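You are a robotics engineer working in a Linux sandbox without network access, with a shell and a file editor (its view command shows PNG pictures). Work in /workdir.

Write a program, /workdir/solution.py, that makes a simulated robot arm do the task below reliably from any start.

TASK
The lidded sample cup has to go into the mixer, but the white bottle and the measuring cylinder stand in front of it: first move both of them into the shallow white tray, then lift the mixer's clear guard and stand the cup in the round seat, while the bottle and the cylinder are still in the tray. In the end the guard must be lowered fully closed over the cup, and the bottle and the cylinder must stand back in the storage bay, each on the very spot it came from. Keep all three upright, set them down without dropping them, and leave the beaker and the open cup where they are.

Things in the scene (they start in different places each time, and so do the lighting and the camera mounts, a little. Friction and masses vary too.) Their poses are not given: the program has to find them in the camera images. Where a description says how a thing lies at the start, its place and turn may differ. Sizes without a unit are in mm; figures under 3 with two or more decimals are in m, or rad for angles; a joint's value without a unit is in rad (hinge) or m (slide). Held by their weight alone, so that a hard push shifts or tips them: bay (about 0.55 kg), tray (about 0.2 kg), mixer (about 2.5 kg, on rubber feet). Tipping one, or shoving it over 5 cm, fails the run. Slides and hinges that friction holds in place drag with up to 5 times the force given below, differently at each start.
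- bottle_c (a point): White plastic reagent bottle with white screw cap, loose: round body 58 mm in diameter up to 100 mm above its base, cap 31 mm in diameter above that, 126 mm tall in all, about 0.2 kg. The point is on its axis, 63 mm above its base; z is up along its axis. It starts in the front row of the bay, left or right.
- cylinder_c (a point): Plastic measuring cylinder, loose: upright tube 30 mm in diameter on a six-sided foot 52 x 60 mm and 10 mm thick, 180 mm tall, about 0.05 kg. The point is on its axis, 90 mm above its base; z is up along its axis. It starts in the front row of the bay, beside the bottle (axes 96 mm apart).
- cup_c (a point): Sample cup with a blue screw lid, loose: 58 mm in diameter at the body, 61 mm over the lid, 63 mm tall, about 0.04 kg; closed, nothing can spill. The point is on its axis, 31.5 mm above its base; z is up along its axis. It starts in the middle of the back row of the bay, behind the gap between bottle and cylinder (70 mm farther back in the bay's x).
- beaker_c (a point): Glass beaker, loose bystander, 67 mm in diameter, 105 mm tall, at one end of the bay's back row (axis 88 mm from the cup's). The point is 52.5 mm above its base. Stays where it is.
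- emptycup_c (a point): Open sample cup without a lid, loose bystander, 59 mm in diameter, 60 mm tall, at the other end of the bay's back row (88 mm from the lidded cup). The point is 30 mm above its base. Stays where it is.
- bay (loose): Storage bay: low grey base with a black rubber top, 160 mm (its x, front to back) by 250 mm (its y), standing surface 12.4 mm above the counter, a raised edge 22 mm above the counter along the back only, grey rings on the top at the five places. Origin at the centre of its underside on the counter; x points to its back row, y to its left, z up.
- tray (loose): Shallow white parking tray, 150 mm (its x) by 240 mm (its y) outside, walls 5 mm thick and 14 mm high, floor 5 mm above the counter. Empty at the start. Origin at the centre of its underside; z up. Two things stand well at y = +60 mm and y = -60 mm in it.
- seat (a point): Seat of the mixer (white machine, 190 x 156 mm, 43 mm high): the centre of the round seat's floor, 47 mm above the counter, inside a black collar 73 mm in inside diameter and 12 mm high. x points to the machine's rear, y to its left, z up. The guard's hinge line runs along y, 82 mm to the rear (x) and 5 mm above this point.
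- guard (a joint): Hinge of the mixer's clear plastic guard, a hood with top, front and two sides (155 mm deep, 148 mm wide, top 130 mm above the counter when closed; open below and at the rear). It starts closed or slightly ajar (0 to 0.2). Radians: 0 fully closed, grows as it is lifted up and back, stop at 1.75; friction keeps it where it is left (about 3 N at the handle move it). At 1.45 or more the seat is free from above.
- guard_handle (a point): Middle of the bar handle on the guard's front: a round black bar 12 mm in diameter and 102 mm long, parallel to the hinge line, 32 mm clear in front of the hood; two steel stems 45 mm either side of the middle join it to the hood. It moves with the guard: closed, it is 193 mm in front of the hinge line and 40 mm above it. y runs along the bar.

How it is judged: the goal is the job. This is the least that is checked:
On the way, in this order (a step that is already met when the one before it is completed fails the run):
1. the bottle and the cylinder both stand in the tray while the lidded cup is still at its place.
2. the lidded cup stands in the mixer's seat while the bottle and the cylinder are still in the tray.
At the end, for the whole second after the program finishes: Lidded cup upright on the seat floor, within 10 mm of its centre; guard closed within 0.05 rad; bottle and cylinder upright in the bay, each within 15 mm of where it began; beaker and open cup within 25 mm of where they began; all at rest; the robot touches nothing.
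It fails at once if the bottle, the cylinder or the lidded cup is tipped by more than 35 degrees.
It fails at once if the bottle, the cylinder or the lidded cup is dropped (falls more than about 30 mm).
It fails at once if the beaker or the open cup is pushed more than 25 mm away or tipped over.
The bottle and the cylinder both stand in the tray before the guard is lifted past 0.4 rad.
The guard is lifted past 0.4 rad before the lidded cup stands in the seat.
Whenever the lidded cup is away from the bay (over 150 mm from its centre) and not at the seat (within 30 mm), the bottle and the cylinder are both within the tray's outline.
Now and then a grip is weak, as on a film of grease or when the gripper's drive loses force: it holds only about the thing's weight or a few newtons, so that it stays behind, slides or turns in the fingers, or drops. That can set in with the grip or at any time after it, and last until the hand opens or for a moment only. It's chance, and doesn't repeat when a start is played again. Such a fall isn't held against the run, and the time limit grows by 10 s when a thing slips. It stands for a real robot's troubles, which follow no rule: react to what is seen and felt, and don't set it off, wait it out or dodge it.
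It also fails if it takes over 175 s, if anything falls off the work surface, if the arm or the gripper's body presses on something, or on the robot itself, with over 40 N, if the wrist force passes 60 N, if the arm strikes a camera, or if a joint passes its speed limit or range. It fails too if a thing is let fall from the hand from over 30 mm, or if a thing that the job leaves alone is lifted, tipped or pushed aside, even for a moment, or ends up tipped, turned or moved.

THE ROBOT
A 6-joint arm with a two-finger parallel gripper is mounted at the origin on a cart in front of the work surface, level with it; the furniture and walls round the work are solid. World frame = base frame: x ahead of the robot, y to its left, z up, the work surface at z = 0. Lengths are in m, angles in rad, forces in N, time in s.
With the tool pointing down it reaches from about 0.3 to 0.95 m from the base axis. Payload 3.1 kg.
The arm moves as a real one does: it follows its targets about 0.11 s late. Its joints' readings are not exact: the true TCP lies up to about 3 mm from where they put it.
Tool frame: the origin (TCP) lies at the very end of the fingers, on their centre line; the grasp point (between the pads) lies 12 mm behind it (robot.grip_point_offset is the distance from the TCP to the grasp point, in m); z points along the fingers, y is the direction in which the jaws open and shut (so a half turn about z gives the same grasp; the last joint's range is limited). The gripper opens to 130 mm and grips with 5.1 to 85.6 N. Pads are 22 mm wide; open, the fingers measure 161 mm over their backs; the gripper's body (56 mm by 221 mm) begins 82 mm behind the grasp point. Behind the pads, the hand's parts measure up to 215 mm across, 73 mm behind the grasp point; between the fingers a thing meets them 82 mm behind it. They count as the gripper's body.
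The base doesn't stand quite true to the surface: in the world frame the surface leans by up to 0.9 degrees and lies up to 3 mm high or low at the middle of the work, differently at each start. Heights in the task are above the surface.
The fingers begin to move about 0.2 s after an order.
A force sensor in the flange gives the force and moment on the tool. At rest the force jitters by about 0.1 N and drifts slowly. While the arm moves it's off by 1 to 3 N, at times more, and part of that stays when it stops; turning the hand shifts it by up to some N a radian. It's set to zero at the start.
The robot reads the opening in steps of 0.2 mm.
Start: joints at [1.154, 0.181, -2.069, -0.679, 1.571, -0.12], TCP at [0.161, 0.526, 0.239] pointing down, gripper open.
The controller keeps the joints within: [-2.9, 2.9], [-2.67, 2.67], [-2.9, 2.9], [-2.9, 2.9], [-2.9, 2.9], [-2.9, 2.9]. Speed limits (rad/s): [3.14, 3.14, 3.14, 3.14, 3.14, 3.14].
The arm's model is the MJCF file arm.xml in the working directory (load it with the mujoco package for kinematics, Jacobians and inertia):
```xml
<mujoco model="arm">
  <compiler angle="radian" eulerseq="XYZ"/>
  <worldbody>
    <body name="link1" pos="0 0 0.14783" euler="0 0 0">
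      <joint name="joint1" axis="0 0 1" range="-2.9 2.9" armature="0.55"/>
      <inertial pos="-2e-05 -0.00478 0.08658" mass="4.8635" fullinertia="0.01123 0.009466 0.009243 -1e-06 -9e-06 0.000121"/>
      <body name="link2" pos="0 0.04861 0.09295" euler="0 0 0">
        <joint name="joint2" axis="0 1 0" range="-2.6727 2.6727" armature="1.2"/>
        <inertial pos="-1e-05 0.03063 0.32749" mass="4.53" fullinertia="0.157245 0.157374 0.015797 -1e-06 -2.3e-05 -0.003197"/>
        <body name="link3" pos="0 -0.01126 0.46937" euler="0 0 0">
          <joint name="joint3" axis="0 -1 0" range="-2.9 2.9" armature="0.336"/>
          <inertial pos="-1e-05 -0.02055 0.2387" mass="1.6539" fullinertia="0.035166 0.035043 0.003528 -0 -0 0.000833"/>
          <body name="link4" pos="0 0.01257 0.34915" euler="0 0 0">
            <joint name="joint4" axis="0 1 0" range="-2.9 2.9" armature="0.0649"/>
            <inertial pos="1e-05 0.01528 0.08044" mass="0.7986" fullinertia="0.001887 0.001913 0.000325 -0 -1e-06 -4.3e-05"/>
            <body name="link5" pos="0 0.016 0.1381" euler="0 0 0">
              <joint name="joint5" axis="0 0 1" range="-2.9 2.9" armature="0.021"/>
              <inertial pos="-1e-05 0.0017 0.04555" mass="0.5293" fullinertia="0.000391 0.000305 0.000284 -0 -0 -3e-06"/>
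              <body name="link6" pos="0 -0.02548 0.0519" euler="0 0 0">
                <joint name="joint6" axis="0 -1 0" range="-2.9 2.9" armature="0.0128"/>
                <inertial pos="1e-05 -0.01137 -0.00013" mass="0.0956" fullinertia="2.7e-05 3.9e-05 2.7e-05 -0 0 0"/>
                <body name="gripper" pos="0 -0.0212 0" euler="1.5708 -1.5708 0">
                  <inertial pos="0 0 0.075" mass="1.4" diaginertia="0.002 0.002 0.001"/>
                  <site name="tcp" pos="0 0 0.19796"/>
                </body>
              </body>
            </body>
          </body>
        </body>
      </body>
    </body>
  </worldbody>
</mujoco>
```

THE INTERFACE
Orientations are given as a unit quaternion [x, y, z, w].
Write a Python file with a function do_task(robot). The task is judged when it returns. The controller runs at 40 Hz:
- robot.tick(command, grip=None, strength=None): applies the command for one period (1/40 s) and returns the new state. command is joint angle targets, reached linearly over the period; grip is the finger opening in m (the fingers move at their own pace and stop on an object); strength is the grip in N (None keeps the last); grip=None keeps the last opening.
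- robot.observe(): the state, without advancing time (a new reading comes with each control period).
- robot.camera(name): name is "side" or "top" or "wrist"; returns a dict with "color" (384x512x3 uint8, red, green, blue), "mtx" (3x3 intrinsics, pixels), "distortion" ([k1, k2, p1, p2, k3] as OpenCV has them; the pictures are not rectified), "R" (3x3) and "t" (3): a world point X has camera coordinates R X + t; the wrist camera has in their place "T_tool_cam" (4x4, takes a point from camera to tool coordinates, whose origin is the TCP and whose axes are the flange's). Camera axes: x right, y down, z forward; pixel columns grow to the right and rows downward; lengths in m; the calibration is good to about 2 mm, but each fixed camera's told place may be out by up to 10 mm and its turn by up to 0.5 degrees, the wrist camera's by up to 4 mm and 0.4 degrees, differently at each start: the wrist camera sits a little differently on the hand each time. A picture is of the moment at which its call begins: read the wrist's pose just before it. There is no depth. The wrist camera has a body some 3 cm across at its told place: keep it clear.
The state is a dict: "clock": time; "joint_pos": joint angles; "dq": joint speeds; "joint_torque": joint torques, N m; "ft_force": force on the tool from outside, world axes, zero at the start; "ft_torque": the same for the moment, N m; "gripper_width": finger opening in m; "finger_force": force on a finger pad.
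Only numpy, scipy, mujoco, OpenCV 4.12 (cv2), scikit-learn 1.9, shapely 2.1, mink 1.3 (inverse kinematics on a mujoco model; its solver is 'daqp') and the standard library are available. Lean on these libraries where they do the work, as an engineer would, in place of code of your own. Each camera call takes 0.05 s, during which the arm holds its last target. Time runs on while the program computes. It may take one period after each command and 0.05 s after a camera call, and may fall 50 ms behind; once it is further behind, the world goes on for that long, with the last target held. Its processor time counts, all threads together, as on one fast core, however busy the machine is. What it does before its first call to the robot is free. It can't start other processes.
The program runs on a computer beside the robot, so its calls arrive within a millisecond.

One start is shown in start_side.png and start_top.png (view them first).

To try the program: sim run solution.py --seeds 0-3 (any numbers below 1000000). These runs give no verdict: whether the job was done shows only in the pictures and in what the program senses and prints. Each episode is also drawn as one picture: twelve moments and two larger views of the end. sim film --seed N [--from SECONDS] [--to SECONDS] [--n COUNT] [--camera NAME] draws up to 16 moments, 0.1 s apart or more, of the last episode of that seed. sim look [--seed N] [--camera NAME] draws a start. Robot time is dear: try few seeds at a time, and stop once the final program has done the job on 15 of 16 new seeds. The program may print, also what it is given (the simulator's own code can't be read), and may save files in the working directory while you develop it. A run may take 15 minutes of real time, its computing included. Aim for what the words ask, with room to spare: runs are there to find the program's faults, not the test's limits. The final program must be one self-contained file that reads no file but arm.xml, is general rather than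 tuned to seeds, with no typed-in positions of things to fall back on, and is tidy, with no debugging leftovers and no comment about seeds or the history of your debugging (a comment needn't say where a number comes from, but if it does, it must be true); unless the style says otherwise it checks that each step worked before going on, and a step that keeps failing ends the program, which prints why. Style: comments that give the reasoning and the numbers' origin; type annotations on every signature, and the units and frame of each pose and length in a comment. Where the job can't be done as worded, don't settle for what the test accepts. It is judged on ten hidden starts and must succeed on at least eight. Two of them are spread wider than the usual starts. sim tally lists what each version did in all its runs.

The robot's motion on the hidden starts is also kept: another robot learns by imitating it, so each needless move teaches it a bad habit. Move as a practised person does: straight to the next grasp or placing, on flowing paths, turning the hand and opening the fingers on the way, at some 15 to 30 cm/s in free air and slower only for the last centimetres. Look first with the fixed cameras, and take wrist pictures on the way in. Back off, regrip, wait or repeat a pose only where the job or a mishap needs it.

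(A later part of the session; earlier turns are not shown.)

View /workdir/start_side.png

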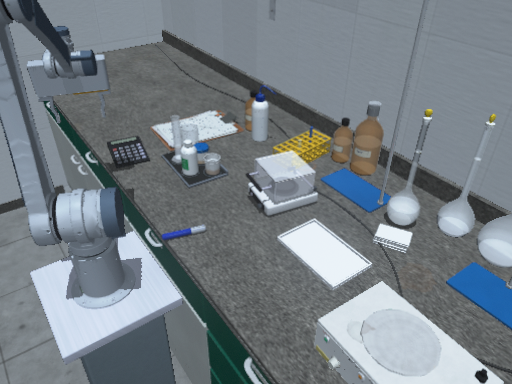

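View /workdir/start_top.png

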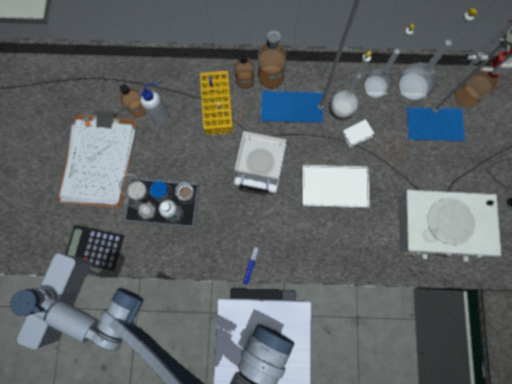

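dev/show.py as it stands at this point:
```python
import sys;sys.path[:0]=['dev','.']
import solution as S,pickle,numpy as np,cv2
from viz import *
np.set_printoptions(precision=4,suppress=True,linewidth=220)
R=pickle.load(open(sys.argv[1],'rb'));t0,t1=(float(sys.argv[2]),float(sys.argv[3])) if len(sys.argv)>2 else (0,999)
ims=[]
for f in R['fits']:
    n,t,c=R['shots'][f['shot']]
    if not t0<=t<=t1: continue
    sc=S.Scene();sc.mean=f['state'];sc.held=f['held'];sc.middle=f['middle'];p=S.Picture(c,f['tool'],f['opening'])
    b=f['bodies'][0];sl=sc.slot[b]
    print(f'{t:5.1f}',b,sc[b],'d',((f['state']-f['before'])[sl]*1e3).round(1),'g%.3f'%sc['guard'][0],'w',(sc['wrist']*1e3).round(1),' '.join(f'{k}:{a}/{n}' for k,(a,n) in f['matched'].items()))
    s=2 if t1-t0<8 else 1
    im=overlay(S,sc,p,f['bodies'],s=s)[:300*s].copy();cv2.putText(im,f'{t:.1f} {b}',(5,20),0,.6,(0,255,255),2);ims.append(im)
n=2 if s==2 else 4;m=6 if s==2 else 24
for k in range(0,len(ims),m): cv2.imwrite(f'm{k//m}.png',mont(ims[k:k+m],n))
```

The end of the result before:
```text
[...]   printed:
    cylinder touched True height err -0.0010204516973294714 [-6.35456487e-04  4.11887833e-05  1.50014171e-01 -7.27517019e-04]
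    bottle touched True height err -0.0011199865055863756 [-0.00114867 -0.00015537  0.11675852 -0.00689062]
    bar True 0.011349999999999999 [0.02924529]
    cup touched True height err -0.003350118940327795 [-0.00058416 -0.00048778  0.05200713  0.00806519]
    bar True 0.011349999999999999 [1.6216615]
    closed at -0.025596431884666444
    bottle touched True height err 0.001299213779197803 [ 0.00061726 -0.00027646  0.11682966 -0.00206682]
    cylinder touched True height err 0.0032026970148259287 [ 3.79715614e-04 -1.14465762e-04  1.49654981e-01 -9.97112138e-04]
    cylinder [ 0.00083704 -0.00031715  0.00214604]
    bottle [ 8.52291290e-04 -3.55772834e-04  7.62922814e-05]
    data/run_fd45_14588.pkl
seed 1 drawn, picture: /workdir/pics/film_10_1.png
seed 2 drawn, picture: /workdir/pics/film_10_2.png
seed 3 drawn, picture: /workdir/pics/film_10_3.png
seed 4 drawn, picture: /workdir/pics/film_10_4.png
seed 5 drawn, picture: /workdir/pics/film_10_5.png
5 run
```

```bash
cd /workdir; cat > dev/stats.py <<'E'
import sys;sys.path[:0]=['dev','.']
import pickle,numpy as np
np.set_printoptions(precision=3,suppress=True,linewidth=200)
for f in sys.argv[1:]:
    R=pickle.load(open(f,'rb'));T=R['ticks'];q=np.array([x['joint_pos'] for x in T]);ff=np.array([x['finger_force'] for x in T]);w=np.array([x['gripper_width'] for x in T]);t=np.array([x['clock'] for x in T]);F=np.array([x['ft_force'] for x in T])
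    print(f,'qmin',q.min(0),'qmax',q.max(0),'shots',len(R['shots']))
    g=np.array([x['grip']==0 for x in T]);e=np.flatnonzero(np.diff(np.r_[0,g,0]))
    for a,b in zip(e[::2],e[1::2]):
        a=min(a+18,b-1);print(f'   {t[a]:5.1f}-{t[b-1]:5.1f} ff {ff[a:b].min():.1f}..{ff[a:b].max():.1f} w {w[a:b].min()*1e3:.1f}..{w[a:b].max()*1e3:.1f} |F|max {np.linalg.norm(F[a:b]-F[a],axis=1).max():.1f}')
    if R.get('log'):
        L=np.array(R['log']);print('   drag',np.median(np.abs(L[:,3])),'stretch',L[:,1].min(),L[:,1].max(),'pull',np.abs(L[:,2]).max(),'side',np.abs(L[:,4]).max())
E
python dev/stats.py data/run*; python dev/show.py data/run_3a1d_14553.pkl | cut -c1-220
python - <<E
import pickle,numpy as np
T=pickle.load(open('data/run_3a1d_14553.pkl','rb'))['ticks']
t=np.array([x['clock'] for x in T]);c=np.array([x['cmd'] for x in T]);q=np.array([x['joint_pos'] for x in T])
k=np.round((t-t[0])/.025).astype(int);n=k[-1]+1;C=c[np.searchsorted(k,np.arange(n),'right')-1]
for j in (0,1):
  ok=k>14;A=np.stack([C[k[ok]-i,j] for i in range(12)],1);print(np.linalg.lstsq(A,q[ok,j],rcond=None)[0].round(3))
E
```

View /workdir/m0.png

View /workdir/pics/film_10_3.png

```text
data/run_3a1d_14553.pkl qmin [-1.137 -0.268 -2.806 -1.815  1.476 -2.682] qmax [ 1.155  0.603 -1.561 -0.196  1.834 -0.12 ] shots 39
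     4.1-  7.7 ff 20.0..20.0 w 30.0..30.0 |F|max 8.8
    11.0- 13.5 ff 30.0..32.3 w 30.4..30.4 |F|max 12.8
    17.6- 19.8 ff 24.5..25.7 w 10.4..10.7 |F|max 15.6
    22.9- 26.2 ff 20.0..20.0 w 57.2..57.2 |F|max 6.8
    29.6- 32.4 ff 25.0..25.0 w 11.3..11.3 |F|max 14.4
    36.4- 38.7 ff 30.0..30.0 w 30.4..30.4 |F|max 14.1
    42.0- 45.3 ff 19.9..20.0 w 30.0..30.0 |F|max 9.7
   drag 6.127908474089391 stretch -0.0014590348764437497 0.0027644205519766402 pull 9.177667591462768 side 8.129898105033023
data/run_6c70_14553.pkl qmin [-0.636 -0.01  -2.815 -1.993  1.546 -2.168] qmax [ 1.154  0.687 -1.184 -0.021  1.643  1.466] shots 39
     2.9-  7.0 ff 20.0..20.0 w 30.0..30.0 |F|max 10.9
    11.5- 15.6 ff 30.0..30.0 w 30.4..30.4 |F|max 11.9
    18.3- 20.3 ff 25.0..25.0 w 11.3..11.3 |F|max 14.0
    24.1- 27.9 ff 20.0..20.0 w 57.2..57.2 |F|max 11.1
    31.3- 34.0 ff 25.0..25.0 w 11.3..11.3 |F|max 10.9
    37.2- 42.0 ff 30.0..30.0 w 30.4..30.4 |F|max 11.3
    46.5- 50.5 ff 20.0..20.0 w 30.0..30.0 |F|max 8.2
   drag 5.565079964077773 stretch -0.001600794983996233 0.004894623439221934 pull 11.561898967800749 side 2.5546871881540425
data/run_a18c_14537.pkl qmin [-0.774 -0.157 -2.868 -2.494  1.549 -2.21 ] qmax [ 1.152  0.894 -1.5   -0.167  1.666 -0.112] shots 26
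     2.7-  7.2 ff 20.0..20.0 w 30.0..30.0 |F|max 8.7
    11.4- 15.1 ff 30.0..30.0 w 30.4..30.4 |F|max 8.2
    18.0- 20.1 ff 25.0..25.0 w 11.3..11.3 |F|max 15.5
    23.6- 27.4 ff 20.0..20.0 w 57.2..57.2 |F|max 9.3
    30.8- 33.5 ff 25.0..25.0 w 11.3..11.3 |F|max 13.6
   drag 6.162467533810062 stretch -0.0036859639111714165 0.00790256674586985 pull 11.154000101916315 side 5.396835785508743
data/run_e603_14545.pkl qmin [-0.988 -0.028 -2.841 -1.989  1.513 -2.398] qmax [ 1.154  0.664 -1.415 -0.143  1.802 -0.12 ] shots 26
     3.9-  6.8 ff 19.9..19.9 w 30.0..30.0 |F|max 5.7
    10.0- 12.2 ff 29.9..30.0 w 30.4..30.4 |F|max 10.9
    16.4- 18.4 ff 25.0..25.0 w 11.3..11.3 |F|max 13.5
    21.8- 25.4 ff 20.0..20.0 w 57.2..57.2 |F|max 13.2
    28.8- 31.6 ff 25.0..25.0 w 11.3..11.3 |F|max 15.7
   drag 6.533810271654849 stretch -0.0014539225226067284 0.003412590855956398 pull 9.046613922507518 side 10.383047428375063
data/run_e749_14454.pkl qmin [-0.713 -0.384 -2.803 -2.169  1.503 -1.821] qmax [ 1.154  0.724 -1.37  -0.1    1.598  0.108] shots 39
     4.4-  8.4 ff 20.0..20.0 w 30.0..30.0 |F|max 9.9
    12.4- 15.6 ff 30.0..30.0 w 30.4..30.4 |F|max 11.5
    18.5- 20.5 ff 25.0..25.0 w 11.3..11.3 |F|max 13.3
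    23.9- 27.0 ff 20.0..20.0 w 57.2..57.2 |F|max 9.9
    30.4- 33.0 ff 25.0..25.0 w 11.3..11.3 |F|max 11.8
    36.0- 39.0 ff 30.0..30.1 w 30.4..30.4 |F|max 17.0
    43.0- 46.9 ff 20.0..20.1 w 30.0..30.0 |F|max 15.6
   drag 5.424760748043925 stretch -0.0005256880761696701 0.004647029267883063 pull 10.51717635577659 side 5.545760942096367
data/run_fd45_14588.pkl qmin [-0.945 -0.537 -2.87  -1.942  1.35  -2.15 ] qmax [ 1.155  0.638 -1.453 -0.159  1.65   0.573] shots 39
     4.6-  7.9 ff 19.8..20.0 w 30.0..30.0 |F|max 8.3
    10.9- 13.3 ff 29.9..30.0 w 30.4..30.4 |F|max 7.5
    16.9- 19.0 ff 25.0..25.1 w 11.3..11.3 |F|max 11.6
    23.4- 27.7 ff 20.0..20.0 w 57.2..57.2 |F|max 7.7
    31.1- 33.9 ff 25.0..25.0 w 11.3..11.3 |F|max 11.8
    37.8- 40.0 ff 30.0..30.1 w 30.4..30.4 |F|max 16.9
    43.0- 46.1 ff 20.0..20.1 w 30.0..30.0 |F|max 14.3
   drag 5.415799220469665 stretch -0.00016632274244653375 0.0037329999578023542 pull 8.427068310963678 side 6.05017177671188
  0.0 bay [ 0.5117 -0.0644  0.0663 -0.0001] d [  2.1  -1.4 -21.   -0.1] g0.100 w [0. 0. 0. 0. 0. 0.] rubber:34/34 lid:64/64
  0.0 tray [ 0.4211  0.3015 -0.1363  0.    ] d [  2.8   3.4 -31.6   0. ] g0.100 w [0. 0. 0. 0. 0. 0.] tray:64/64
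  0.0 mixer [ 0.4062 -0.3398 -0.0126 -0.0001] d [  6.2  12.2 -12.6  -0.1] g0.064 w [0. 0. 0. 0. 0. 0.] seat:50/64 hood:32/64 bar:52/64
  2.3 bay [ 0.5215 -0.0652  0.0783 -0.0001] d [10.1  2.8 10.5 -0. ] g0.062 w [-0.5 -1.6  0.6 -0.8  0.1  0.1] rubber:17/17 flank:26/28
  2.6 bay [ 0.5215 -0.0651  0.0819  0.    ] d [-0.   0.   3.6  0.1] g0.060 w [ 0.2 -1.1  1.8 -0.8  0.1  0.7] rubber:22/22 lid:37/37 flank:51/56 cap:47/52
  2.8 bay [ 0.521  -0.0652  0.08   -0.0001] d [-0.6 -0.1 -1.9 -0.1] g0.059 w [ 2.1 -1.9  4.9 -0.7  0.4 -0.2] rubber:26/26 lid:64/64 flank:64/64 cap:64/64
  4.0 cylinder [ 0.0006 -0.      0.1502  0.0004] d [-0.3 -0.  -0.2  0.4] g0.059 w [ 2.3 -1.7  4.9 -0.2 -0.2 -0.1] rim:15/15
  4.4 cylinder [ 0.0006 -0.      0.15    0.0005] d [ 0.   0.  -0.2  0.1] g0.059 w [ 2.3 -1.7  5.  -0.3 -0.1 -0.1] rim:16/16
  6.2 cylinder [ 0.0007 -0.      0.1497 -0.0002] d [ 0.  -0.  -0.3 -0.7] g0.059 w [ 2.3 -1.7  5.  -0.3 -0.1  0. ] rim:16/16
  6.2 tray [ 0.4295  0.3019 -0.1238  0.0001] d [ 0.1  0.  10.7  0.1] g0.058 w [ 2.6 -1.8  5.3 -0.3 -0.1  0.1] tray:38/38
  6.7 cylinder [ 0.0007 -0.      0.1495 -0.0012] d [ 0.  -0.  -0.3 -1. ] g0.058 w [ 2.6 -1.8  5.3 -0.3 -0.1  0.1] rim:16/17
  6.7 tray [ 0.4299  0.3026 -0.1251  0.0002] d [ 0.4  0.7 -1.3  0.1] g0.059 w [ 2.6 -2.   5.9 -0.2 -0.   0.2] tray:42/42
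  9.3 bay [ 0.5213 -0.0648  0.0787 -0.0003] d [ 0.  -0.1 -0.4 -0. ] g0.059 w [ 2.3 -2.   6.  -0.2 -0.   0.2] rubber:8/8
  9.6 bay [ 0.5213 -0.0652  0.0784 -0.0003] d [ 0.  -0.4 -0.7 -0. ] g0.058 w [ 1.1 -2.5  6.1 -0.1 -0.2  0.1] rubber:14/14 flank:13/17
  9.8 bay [ 0.5213 -0.0653  0.0786 -0.0002] d [ 0.  -0.1  0.2  0.1] g0.059 w [ 0.7 -2.5  6.2 -0.1 -0.2  0. ] rubber:16/16 flank:30/41 cap:19/19
 10.9 bottle [0.0008 0.     0.1187 0.0015] d [ 0.9  0.  -0.4  1.5] g0.056 w [ 0.2 -7.4  4.9  0.4  0.3  0.8] flank:20/31 cap:34/34
 11.3 bottle [ 0.0007 -0.      0.1182 -0.0182] d [ -0.   -0.   -0.5 -19.6] g0.054 w [ 0.3 -9.7  4.3  0.8  0.3  0.9] flank:23/31 cap:33/33
 12.1 bottle [ 0.0014  0.      0.1348 -0.0264] d [ 0.7  0.  16.6 -8.3] g0.054 w [ 0.4 -9.6  4.3  0.7  0.4  1. ] flank:26/35 cap:30/42
 12.1 tray [ 0.4278  0.3011 -0.1263  0.0001] d [-0.1 -0.4 -1.1  0. ] g0.054 w [ 0.  -9.9  5.3  0.8  0.4  1. ] tray:21/21
 12.6 bottle [ 0.0007 -0.      0.1185 -0.0149] d [ -0.6  -0.  -16.3  11.9] g0.053 w [  0.  -11.1   4.9   1.    0.4   1. ] flank:24/30 cap:32/32
 12.6 tray [ 0.4276  0.3011 -0.1258  0.0001] d [ 0.  -0.1  0.4  0. ] g0.053 w [ -0.  -11.1   5.1   1.    0.4   1. ] tray:32/32
 16.1 mixer [ 0.4097 -0.3325 -0.0114 -0.0002] d [-3.4  5.9  0.1 -0.1] g0.013 w [  0.4 -11.1   5.1   1.    0.5   0.9] seat:2/15 hood:13/22
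 16.4 mixer [ 0.4187 -0.3395 -0.0047  0.0006] d [ 5.7 -1.1  6.8  0.7] g0.042 w [ -1.9 -11.5   5.    1.1   0.1   1. ] seat:39/42 hood:11/33 bar:34/34
 20.8 mixer [ 0.4172 -0.3395 -0.0075  0.0009] d [-1.5 -0.1 -2.8  0.3] g1.619 w [ -2.6 -10.4   5.4   1.    0.2  -0.6] seat:20/40 hood:12/21
 21.4 bay [ 0.5199 -0.0675  0.0789 -0.0015] d [ 0.5 -0.5  0.8 -0.6] g1.616 w [-3.4 -9.4  2.9  0.7  0.1 -0.2] rubber:14/23 lid:64/64
 21.7 bay [ 0.5206 -0.0677  0.0795 -0.0018] d [ 0.7 -0.2  0.6 -0.2] g1.616 w [-4.4 -7.8  2.1  0.4 -0.  -0. ] rubber:11/18 lid:64/64
 22.7 cup [-0.0002  0.      0.0507  0.0005] d [0.3 0.  0.2 0.5] g1.616 w [-4.5 -7.8  2.1  0.4  0.1 -0.1] lid:28/28
 23.6 cup [-0.0002  0.      0.0508  0.0031] d [-0.   0.   0.1  2.6] g1.616 w [-4.5 -7.8  2.1  0.4  0.1 -0.1] lid:28/28
 24.6 cup [-0.0002 -0.      0.051   0.0068] d [-0.  -0.   0.2  3.7] g1.616 w [-4.5 -7.8  2.1  0.4  0.1 -0.1] lid:28/28
 24.6 mixer [ 0.418  -0.3392 -0.0051  0.0014] d [0.2 1.1 0.1 0.1] g1.616 w [-3.5 -7.8  2.4  0.5 -0.3 -0.3] seat:38/39
 25.1 cup [0.0003 0.0001 0.0513 0.0093] d [-0.   0.   0.2  2.5] g1.616 w [-3.5 -7.8  2.4  0.5 -0.3 -0.3] lid:28/28
 25.1 mixer [ 0.4179 -0.3385 -0.0056  0.0015] d [-0.1  0.6 -0.5  0.1] g1.616 w [-3.2 -8.   2.8  0.6 -0.8 -0.4] seat:38/38 hood:1/16
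 27.8 mixer [ 0.4176 -0.3383 -0.006   0.0016] d [-0.4  0.2 -0.4  0.1] g1.621 w [-1.6 -7.3  3.3  0.6 -0.2 -0.8] seat:48/48 hood:53/61 bar:60/64 lid:64/64
 28.3 mixer [ 0.4173 -0.3385 -0.0064  0.0016] d [-0.2 -0.2 -0.4  0. ] g1.621 w [-0.8 -6.3  4.   0.4  0.4 -1.1] seat:40/47 hood:42/46 bar:34/34
 34.9 bottle [0.4218 0.2392 0.0038 0.    ] d [1.3 0.3 0.3 0. ] g0.000 w [-0.1 -6.5  4.   0.4  0.6 -1. ] tray:32/32 flank:59/64 cap:64/64
 35.2 bottle [0.4219 0.2392 0.0038 0.    ] d [0.1 0.  0.  0. ] g0.000 w [ 0.  -6.5  4.1  0.4  0.6 -0.9] tray:41/41 flank:64/64 cap:64/64
 36.2 bottle [-0.0003  0.0001  0.1171 -0.0021] d [-0.1  0.1 -0.3 -2.1] g0.000 w [ 0.2 -6.5  4.1  0.4  0.6 -0.8] flank:30/30 cap:32/32
 36.7 bottle [-0.0002  0.0001  0.117   0.0056] d [ 0.1  0.  -0.1  7.7] g0.000 w [ 0.2 -6.6  4.1  0.4  0.6 -0.8] flank:30/30 cap:31/31
 37.4 bottle [ 0.0005  0.0002  0.1336 -0.0067] d [  0.7   0.   16.6 -12.4] g0.000 w [ 0.2 -6.4  4.2  0.3  0.6 -0.7] flank:25/36 cap:32/42
 37.4 bay [ 0.521  -0.0665  0.0779 -0.0022] d [-0.   0.1 -0.6 -0.1] g0.000 w [ 0.3 -6.4  4.3  0.3  0.6 -0.7] rubber:9/11
 37.9 bottle [-0.0003  0.0002  0.1172 -0.0017] d [ -0.8   0.  -16.3   5. ] g0.000 w [ 0.2 -6.6  4.2  0.4  0.6 -0.7] flank:26/30 cap:31/31
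 37.9 bay [ 0.521  -0.0664  0.0783 -0.0021] d [-0.   0.1 -0.3 -0. ] g0.000 w [ 0.4 -6.6  4.3  0.4  0.7 -0.6] rubber:7/10
 40.4 cylinder [0.4368 0.3604 0.0023 0.    ] d [-1.4 -0.9  0.5  0. ] g0.000 w [ 0.5 -6.5  4.5  0.4  0.6 -0.6] tray:56/57 rim:46/64
 40.7 cylinder [0.437  0.36   0.0031 0.    ] d [ 0.2 -0.4  0.8  0. ] g0.000 w [ 1.  -6.6  4.6  0.4  0.7 -0.6] tray:39/41 rim:40/64
 41.9 cylinder [-0.0005 -0.      0.1502 -0.    ] d [ 0.1 -0.  -0.2 -0. ] g0.000 w [ 1.  -6.7  4.6  0.4  0.7 -0.5] rim:17/17
 42.3 cylinder [-0.0005 -0.      0.1499 -0.0009] d [ 0.1 -0.  -0.3 -0.9] g0.000 w [ 1.  -6.7  4.6  0.4  0.7 -0.5] rim:17/17
 44.1 cylinder [-0.0004 -0.0001  0.1496 -0.0021] d [ 0.1 -0.  -0.2 -1.2] g0.000 w [ 1.  -6.7  4.6  0.4  0.7 -0.5] rim:17/17
 44.1 bay [ 0.5209 -0.0663  0.078  -0.0025] d [-0.1  0.1  0.  -0. ] g0.000 w [ 1.  -6.7  4.9  0.4  0.8 -0.5] rubber:8/21
 44.5 cylinder [-0.0004 -0.      0.1497 -0.0015] d [0.  0.  0.1 0.6] g0.000 w [ 1.  -6.7  4.6  0.4  0.7 -0.5] rim:17/17
 44.5 bay [ 0.521  -0.0663  0.0779 -0.0025] d [ 0.   0.1 -0.   0. ] g0.000 w [ 1.  -6.7  4.7  0.4  0.7 -0.5] rubber:9/20
 46.5 bay [ 0.5211 -0.0664  0.0785 -0.0023] d [0.1 0.  0.5 0.2] g0.000 w [ 1.1 -6.7  4.4  0.4  0.8 -0.5] rubber:15/25 flank:57/64 cap:56/64 rim:63/64
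[ 0.033 -0.108  0.246  0.138  0.318  0.093  0.185 -0.017  0.125 -0.061
  0.123 -0.078]
[-0.339  0.391  0.256  0.16   0.199  0.102  0.091  0.047  0.032  0.029
 -0.023  0.054]
```

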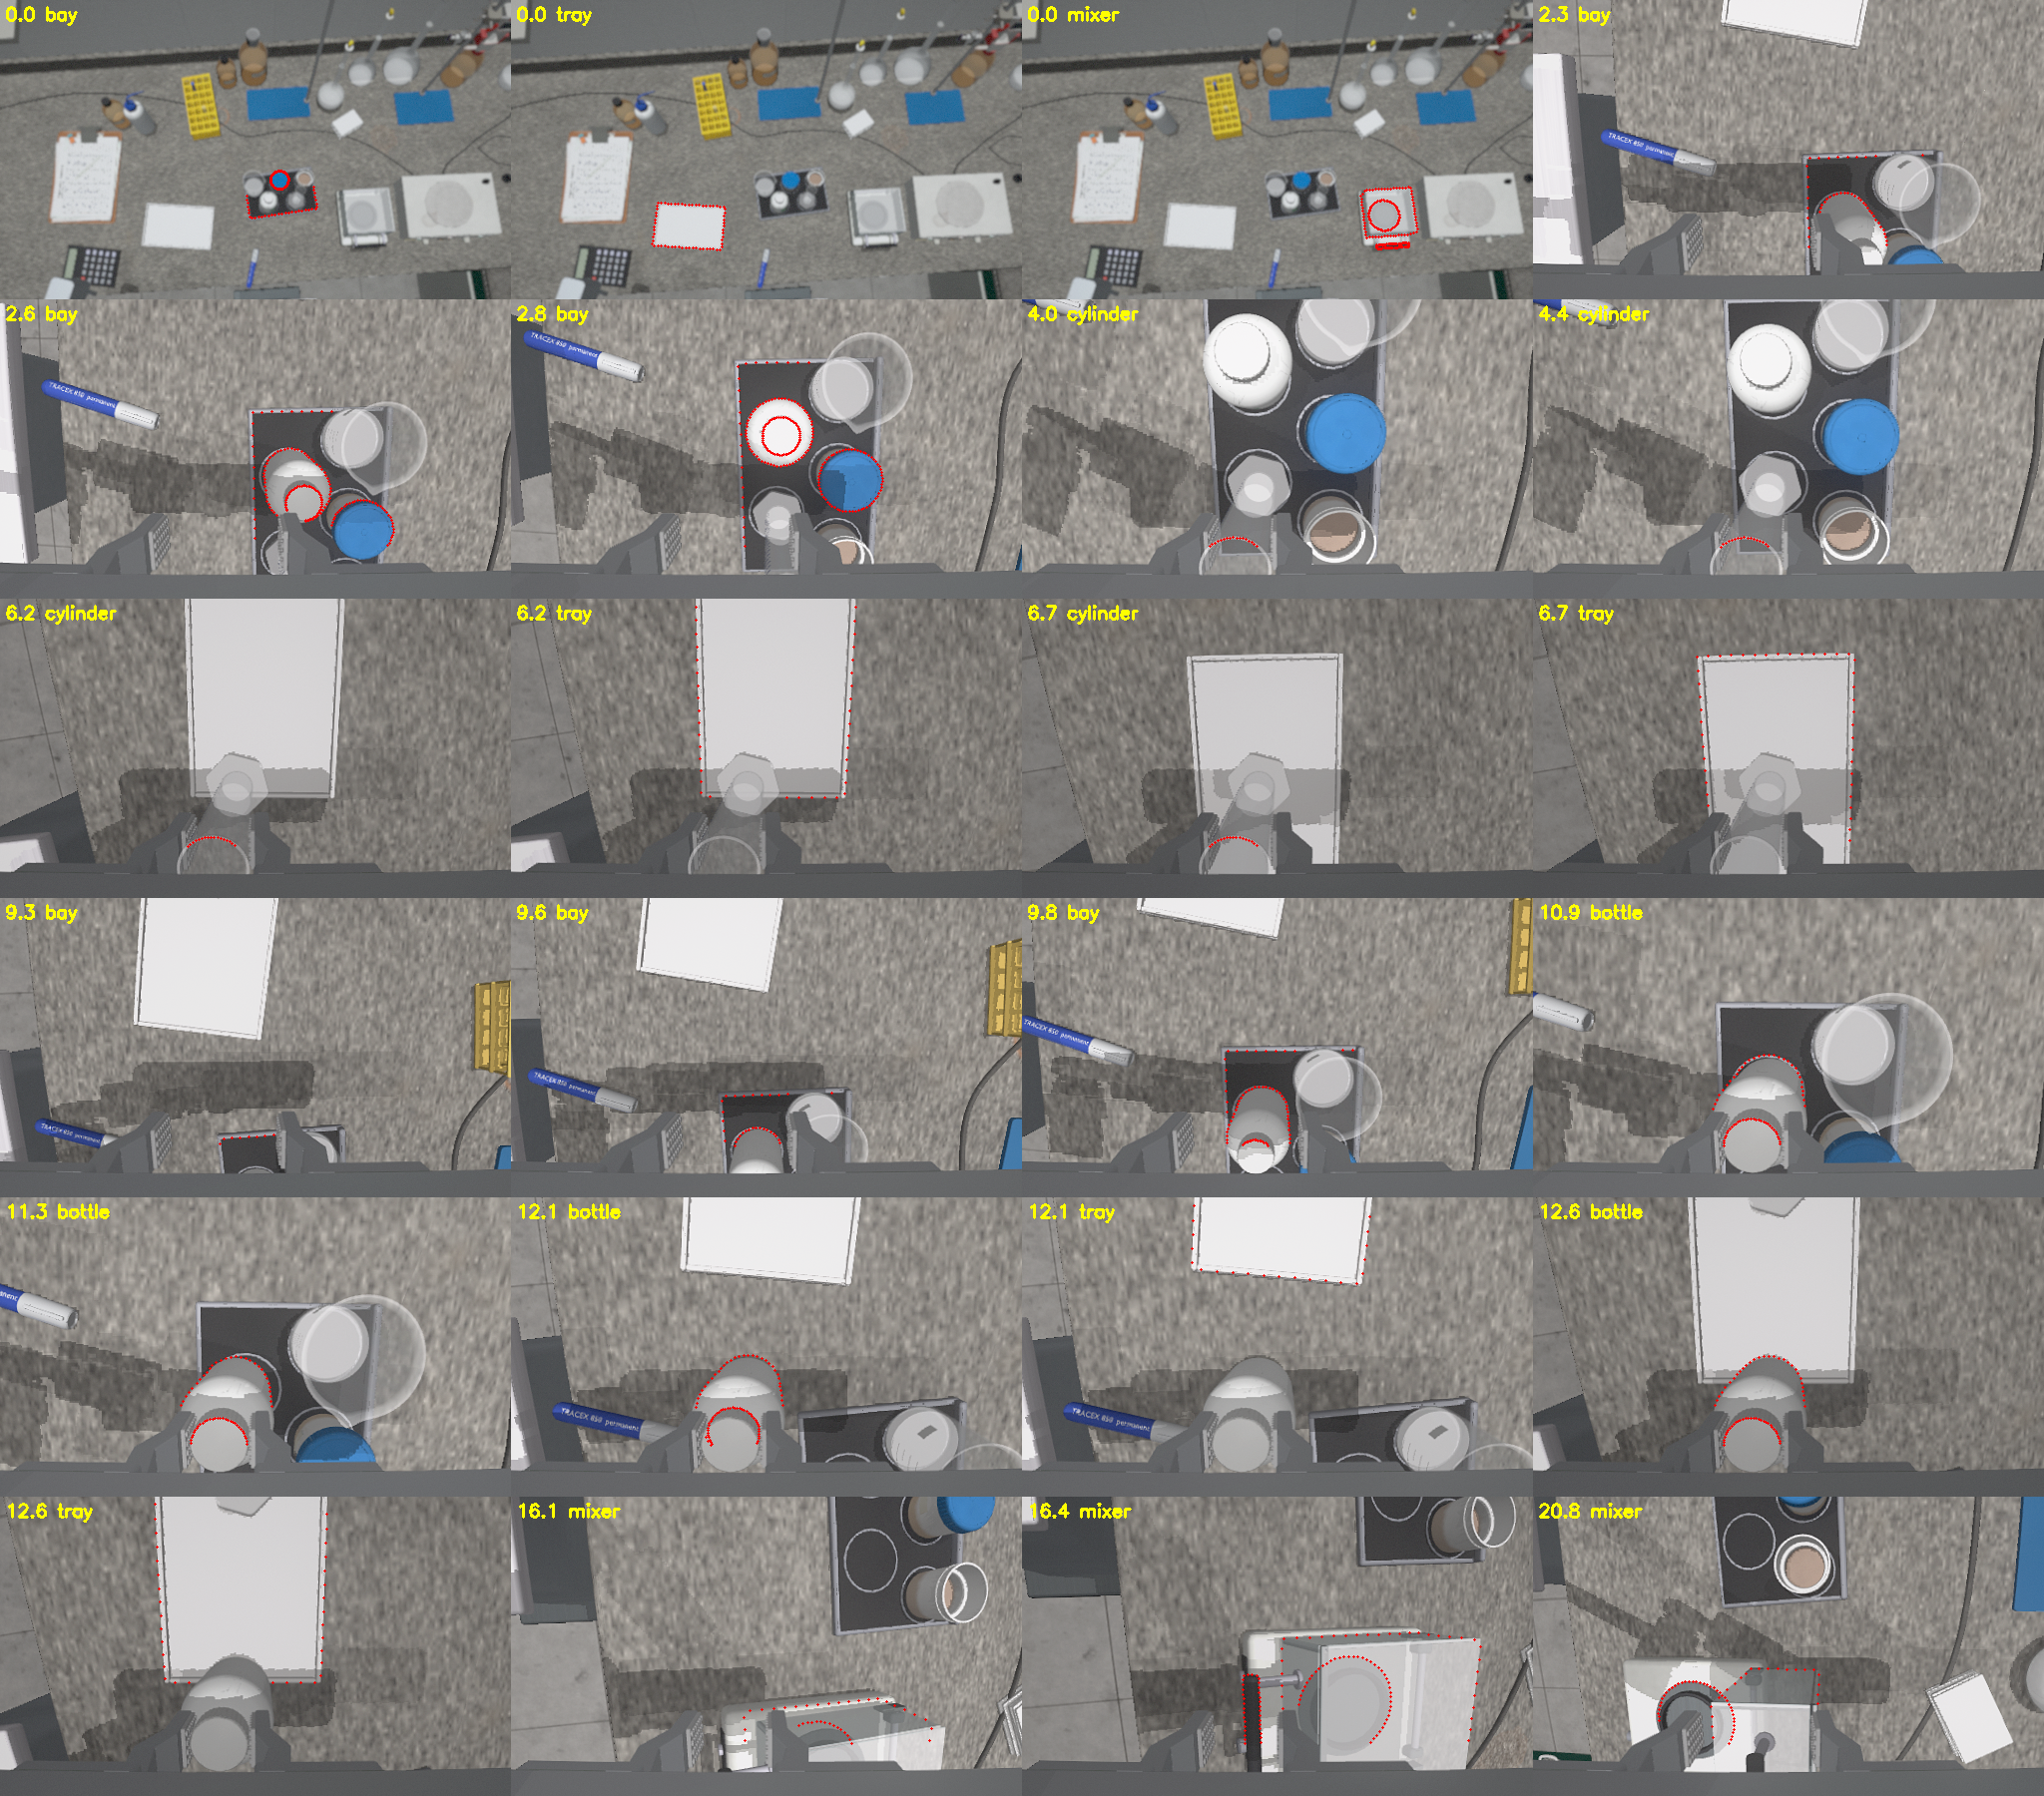

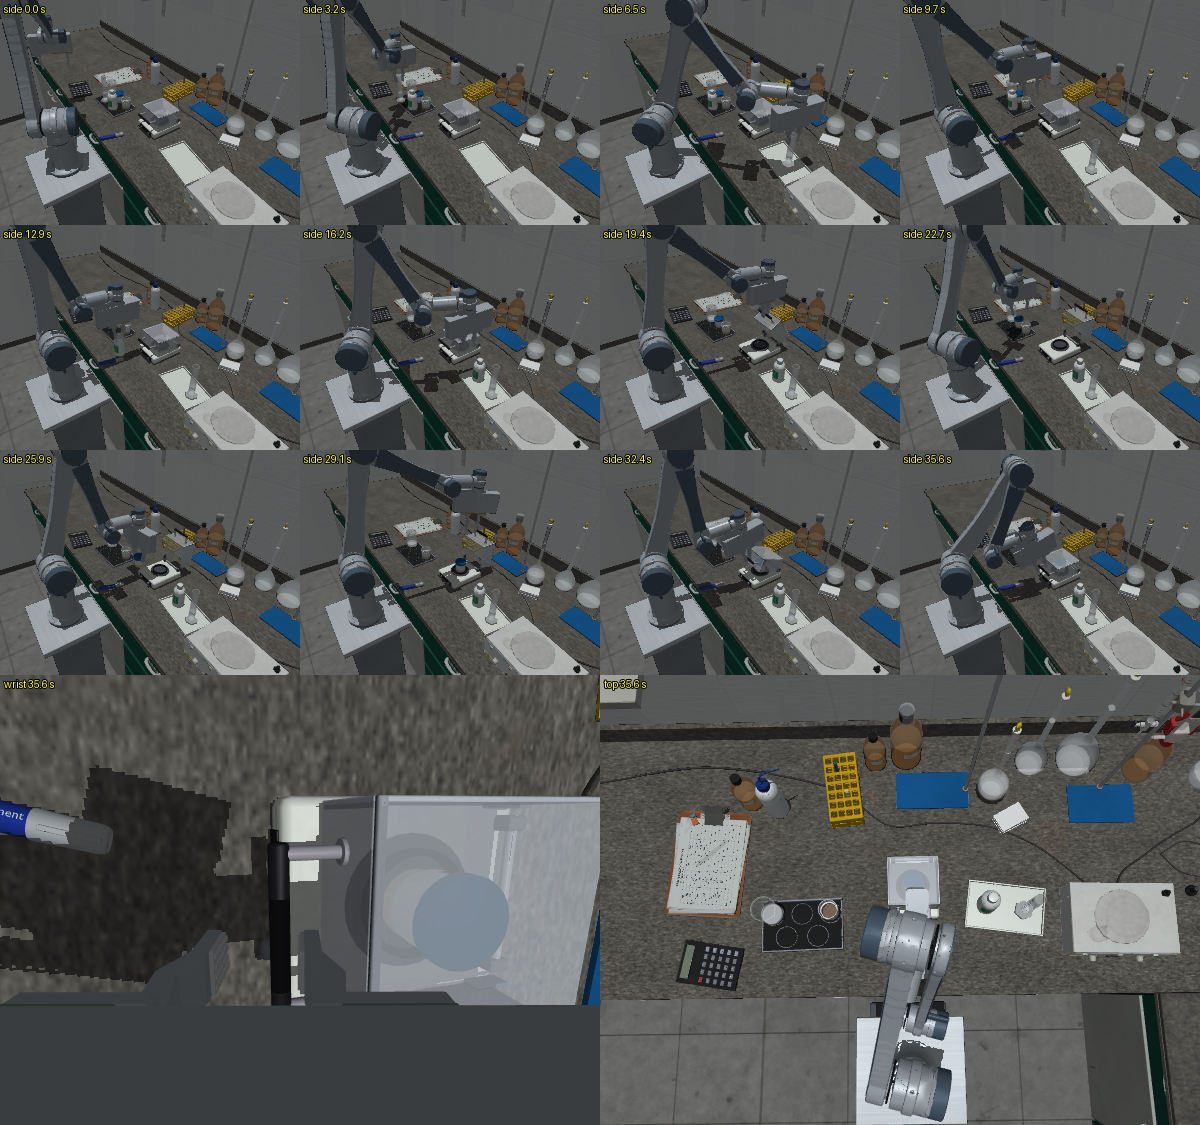

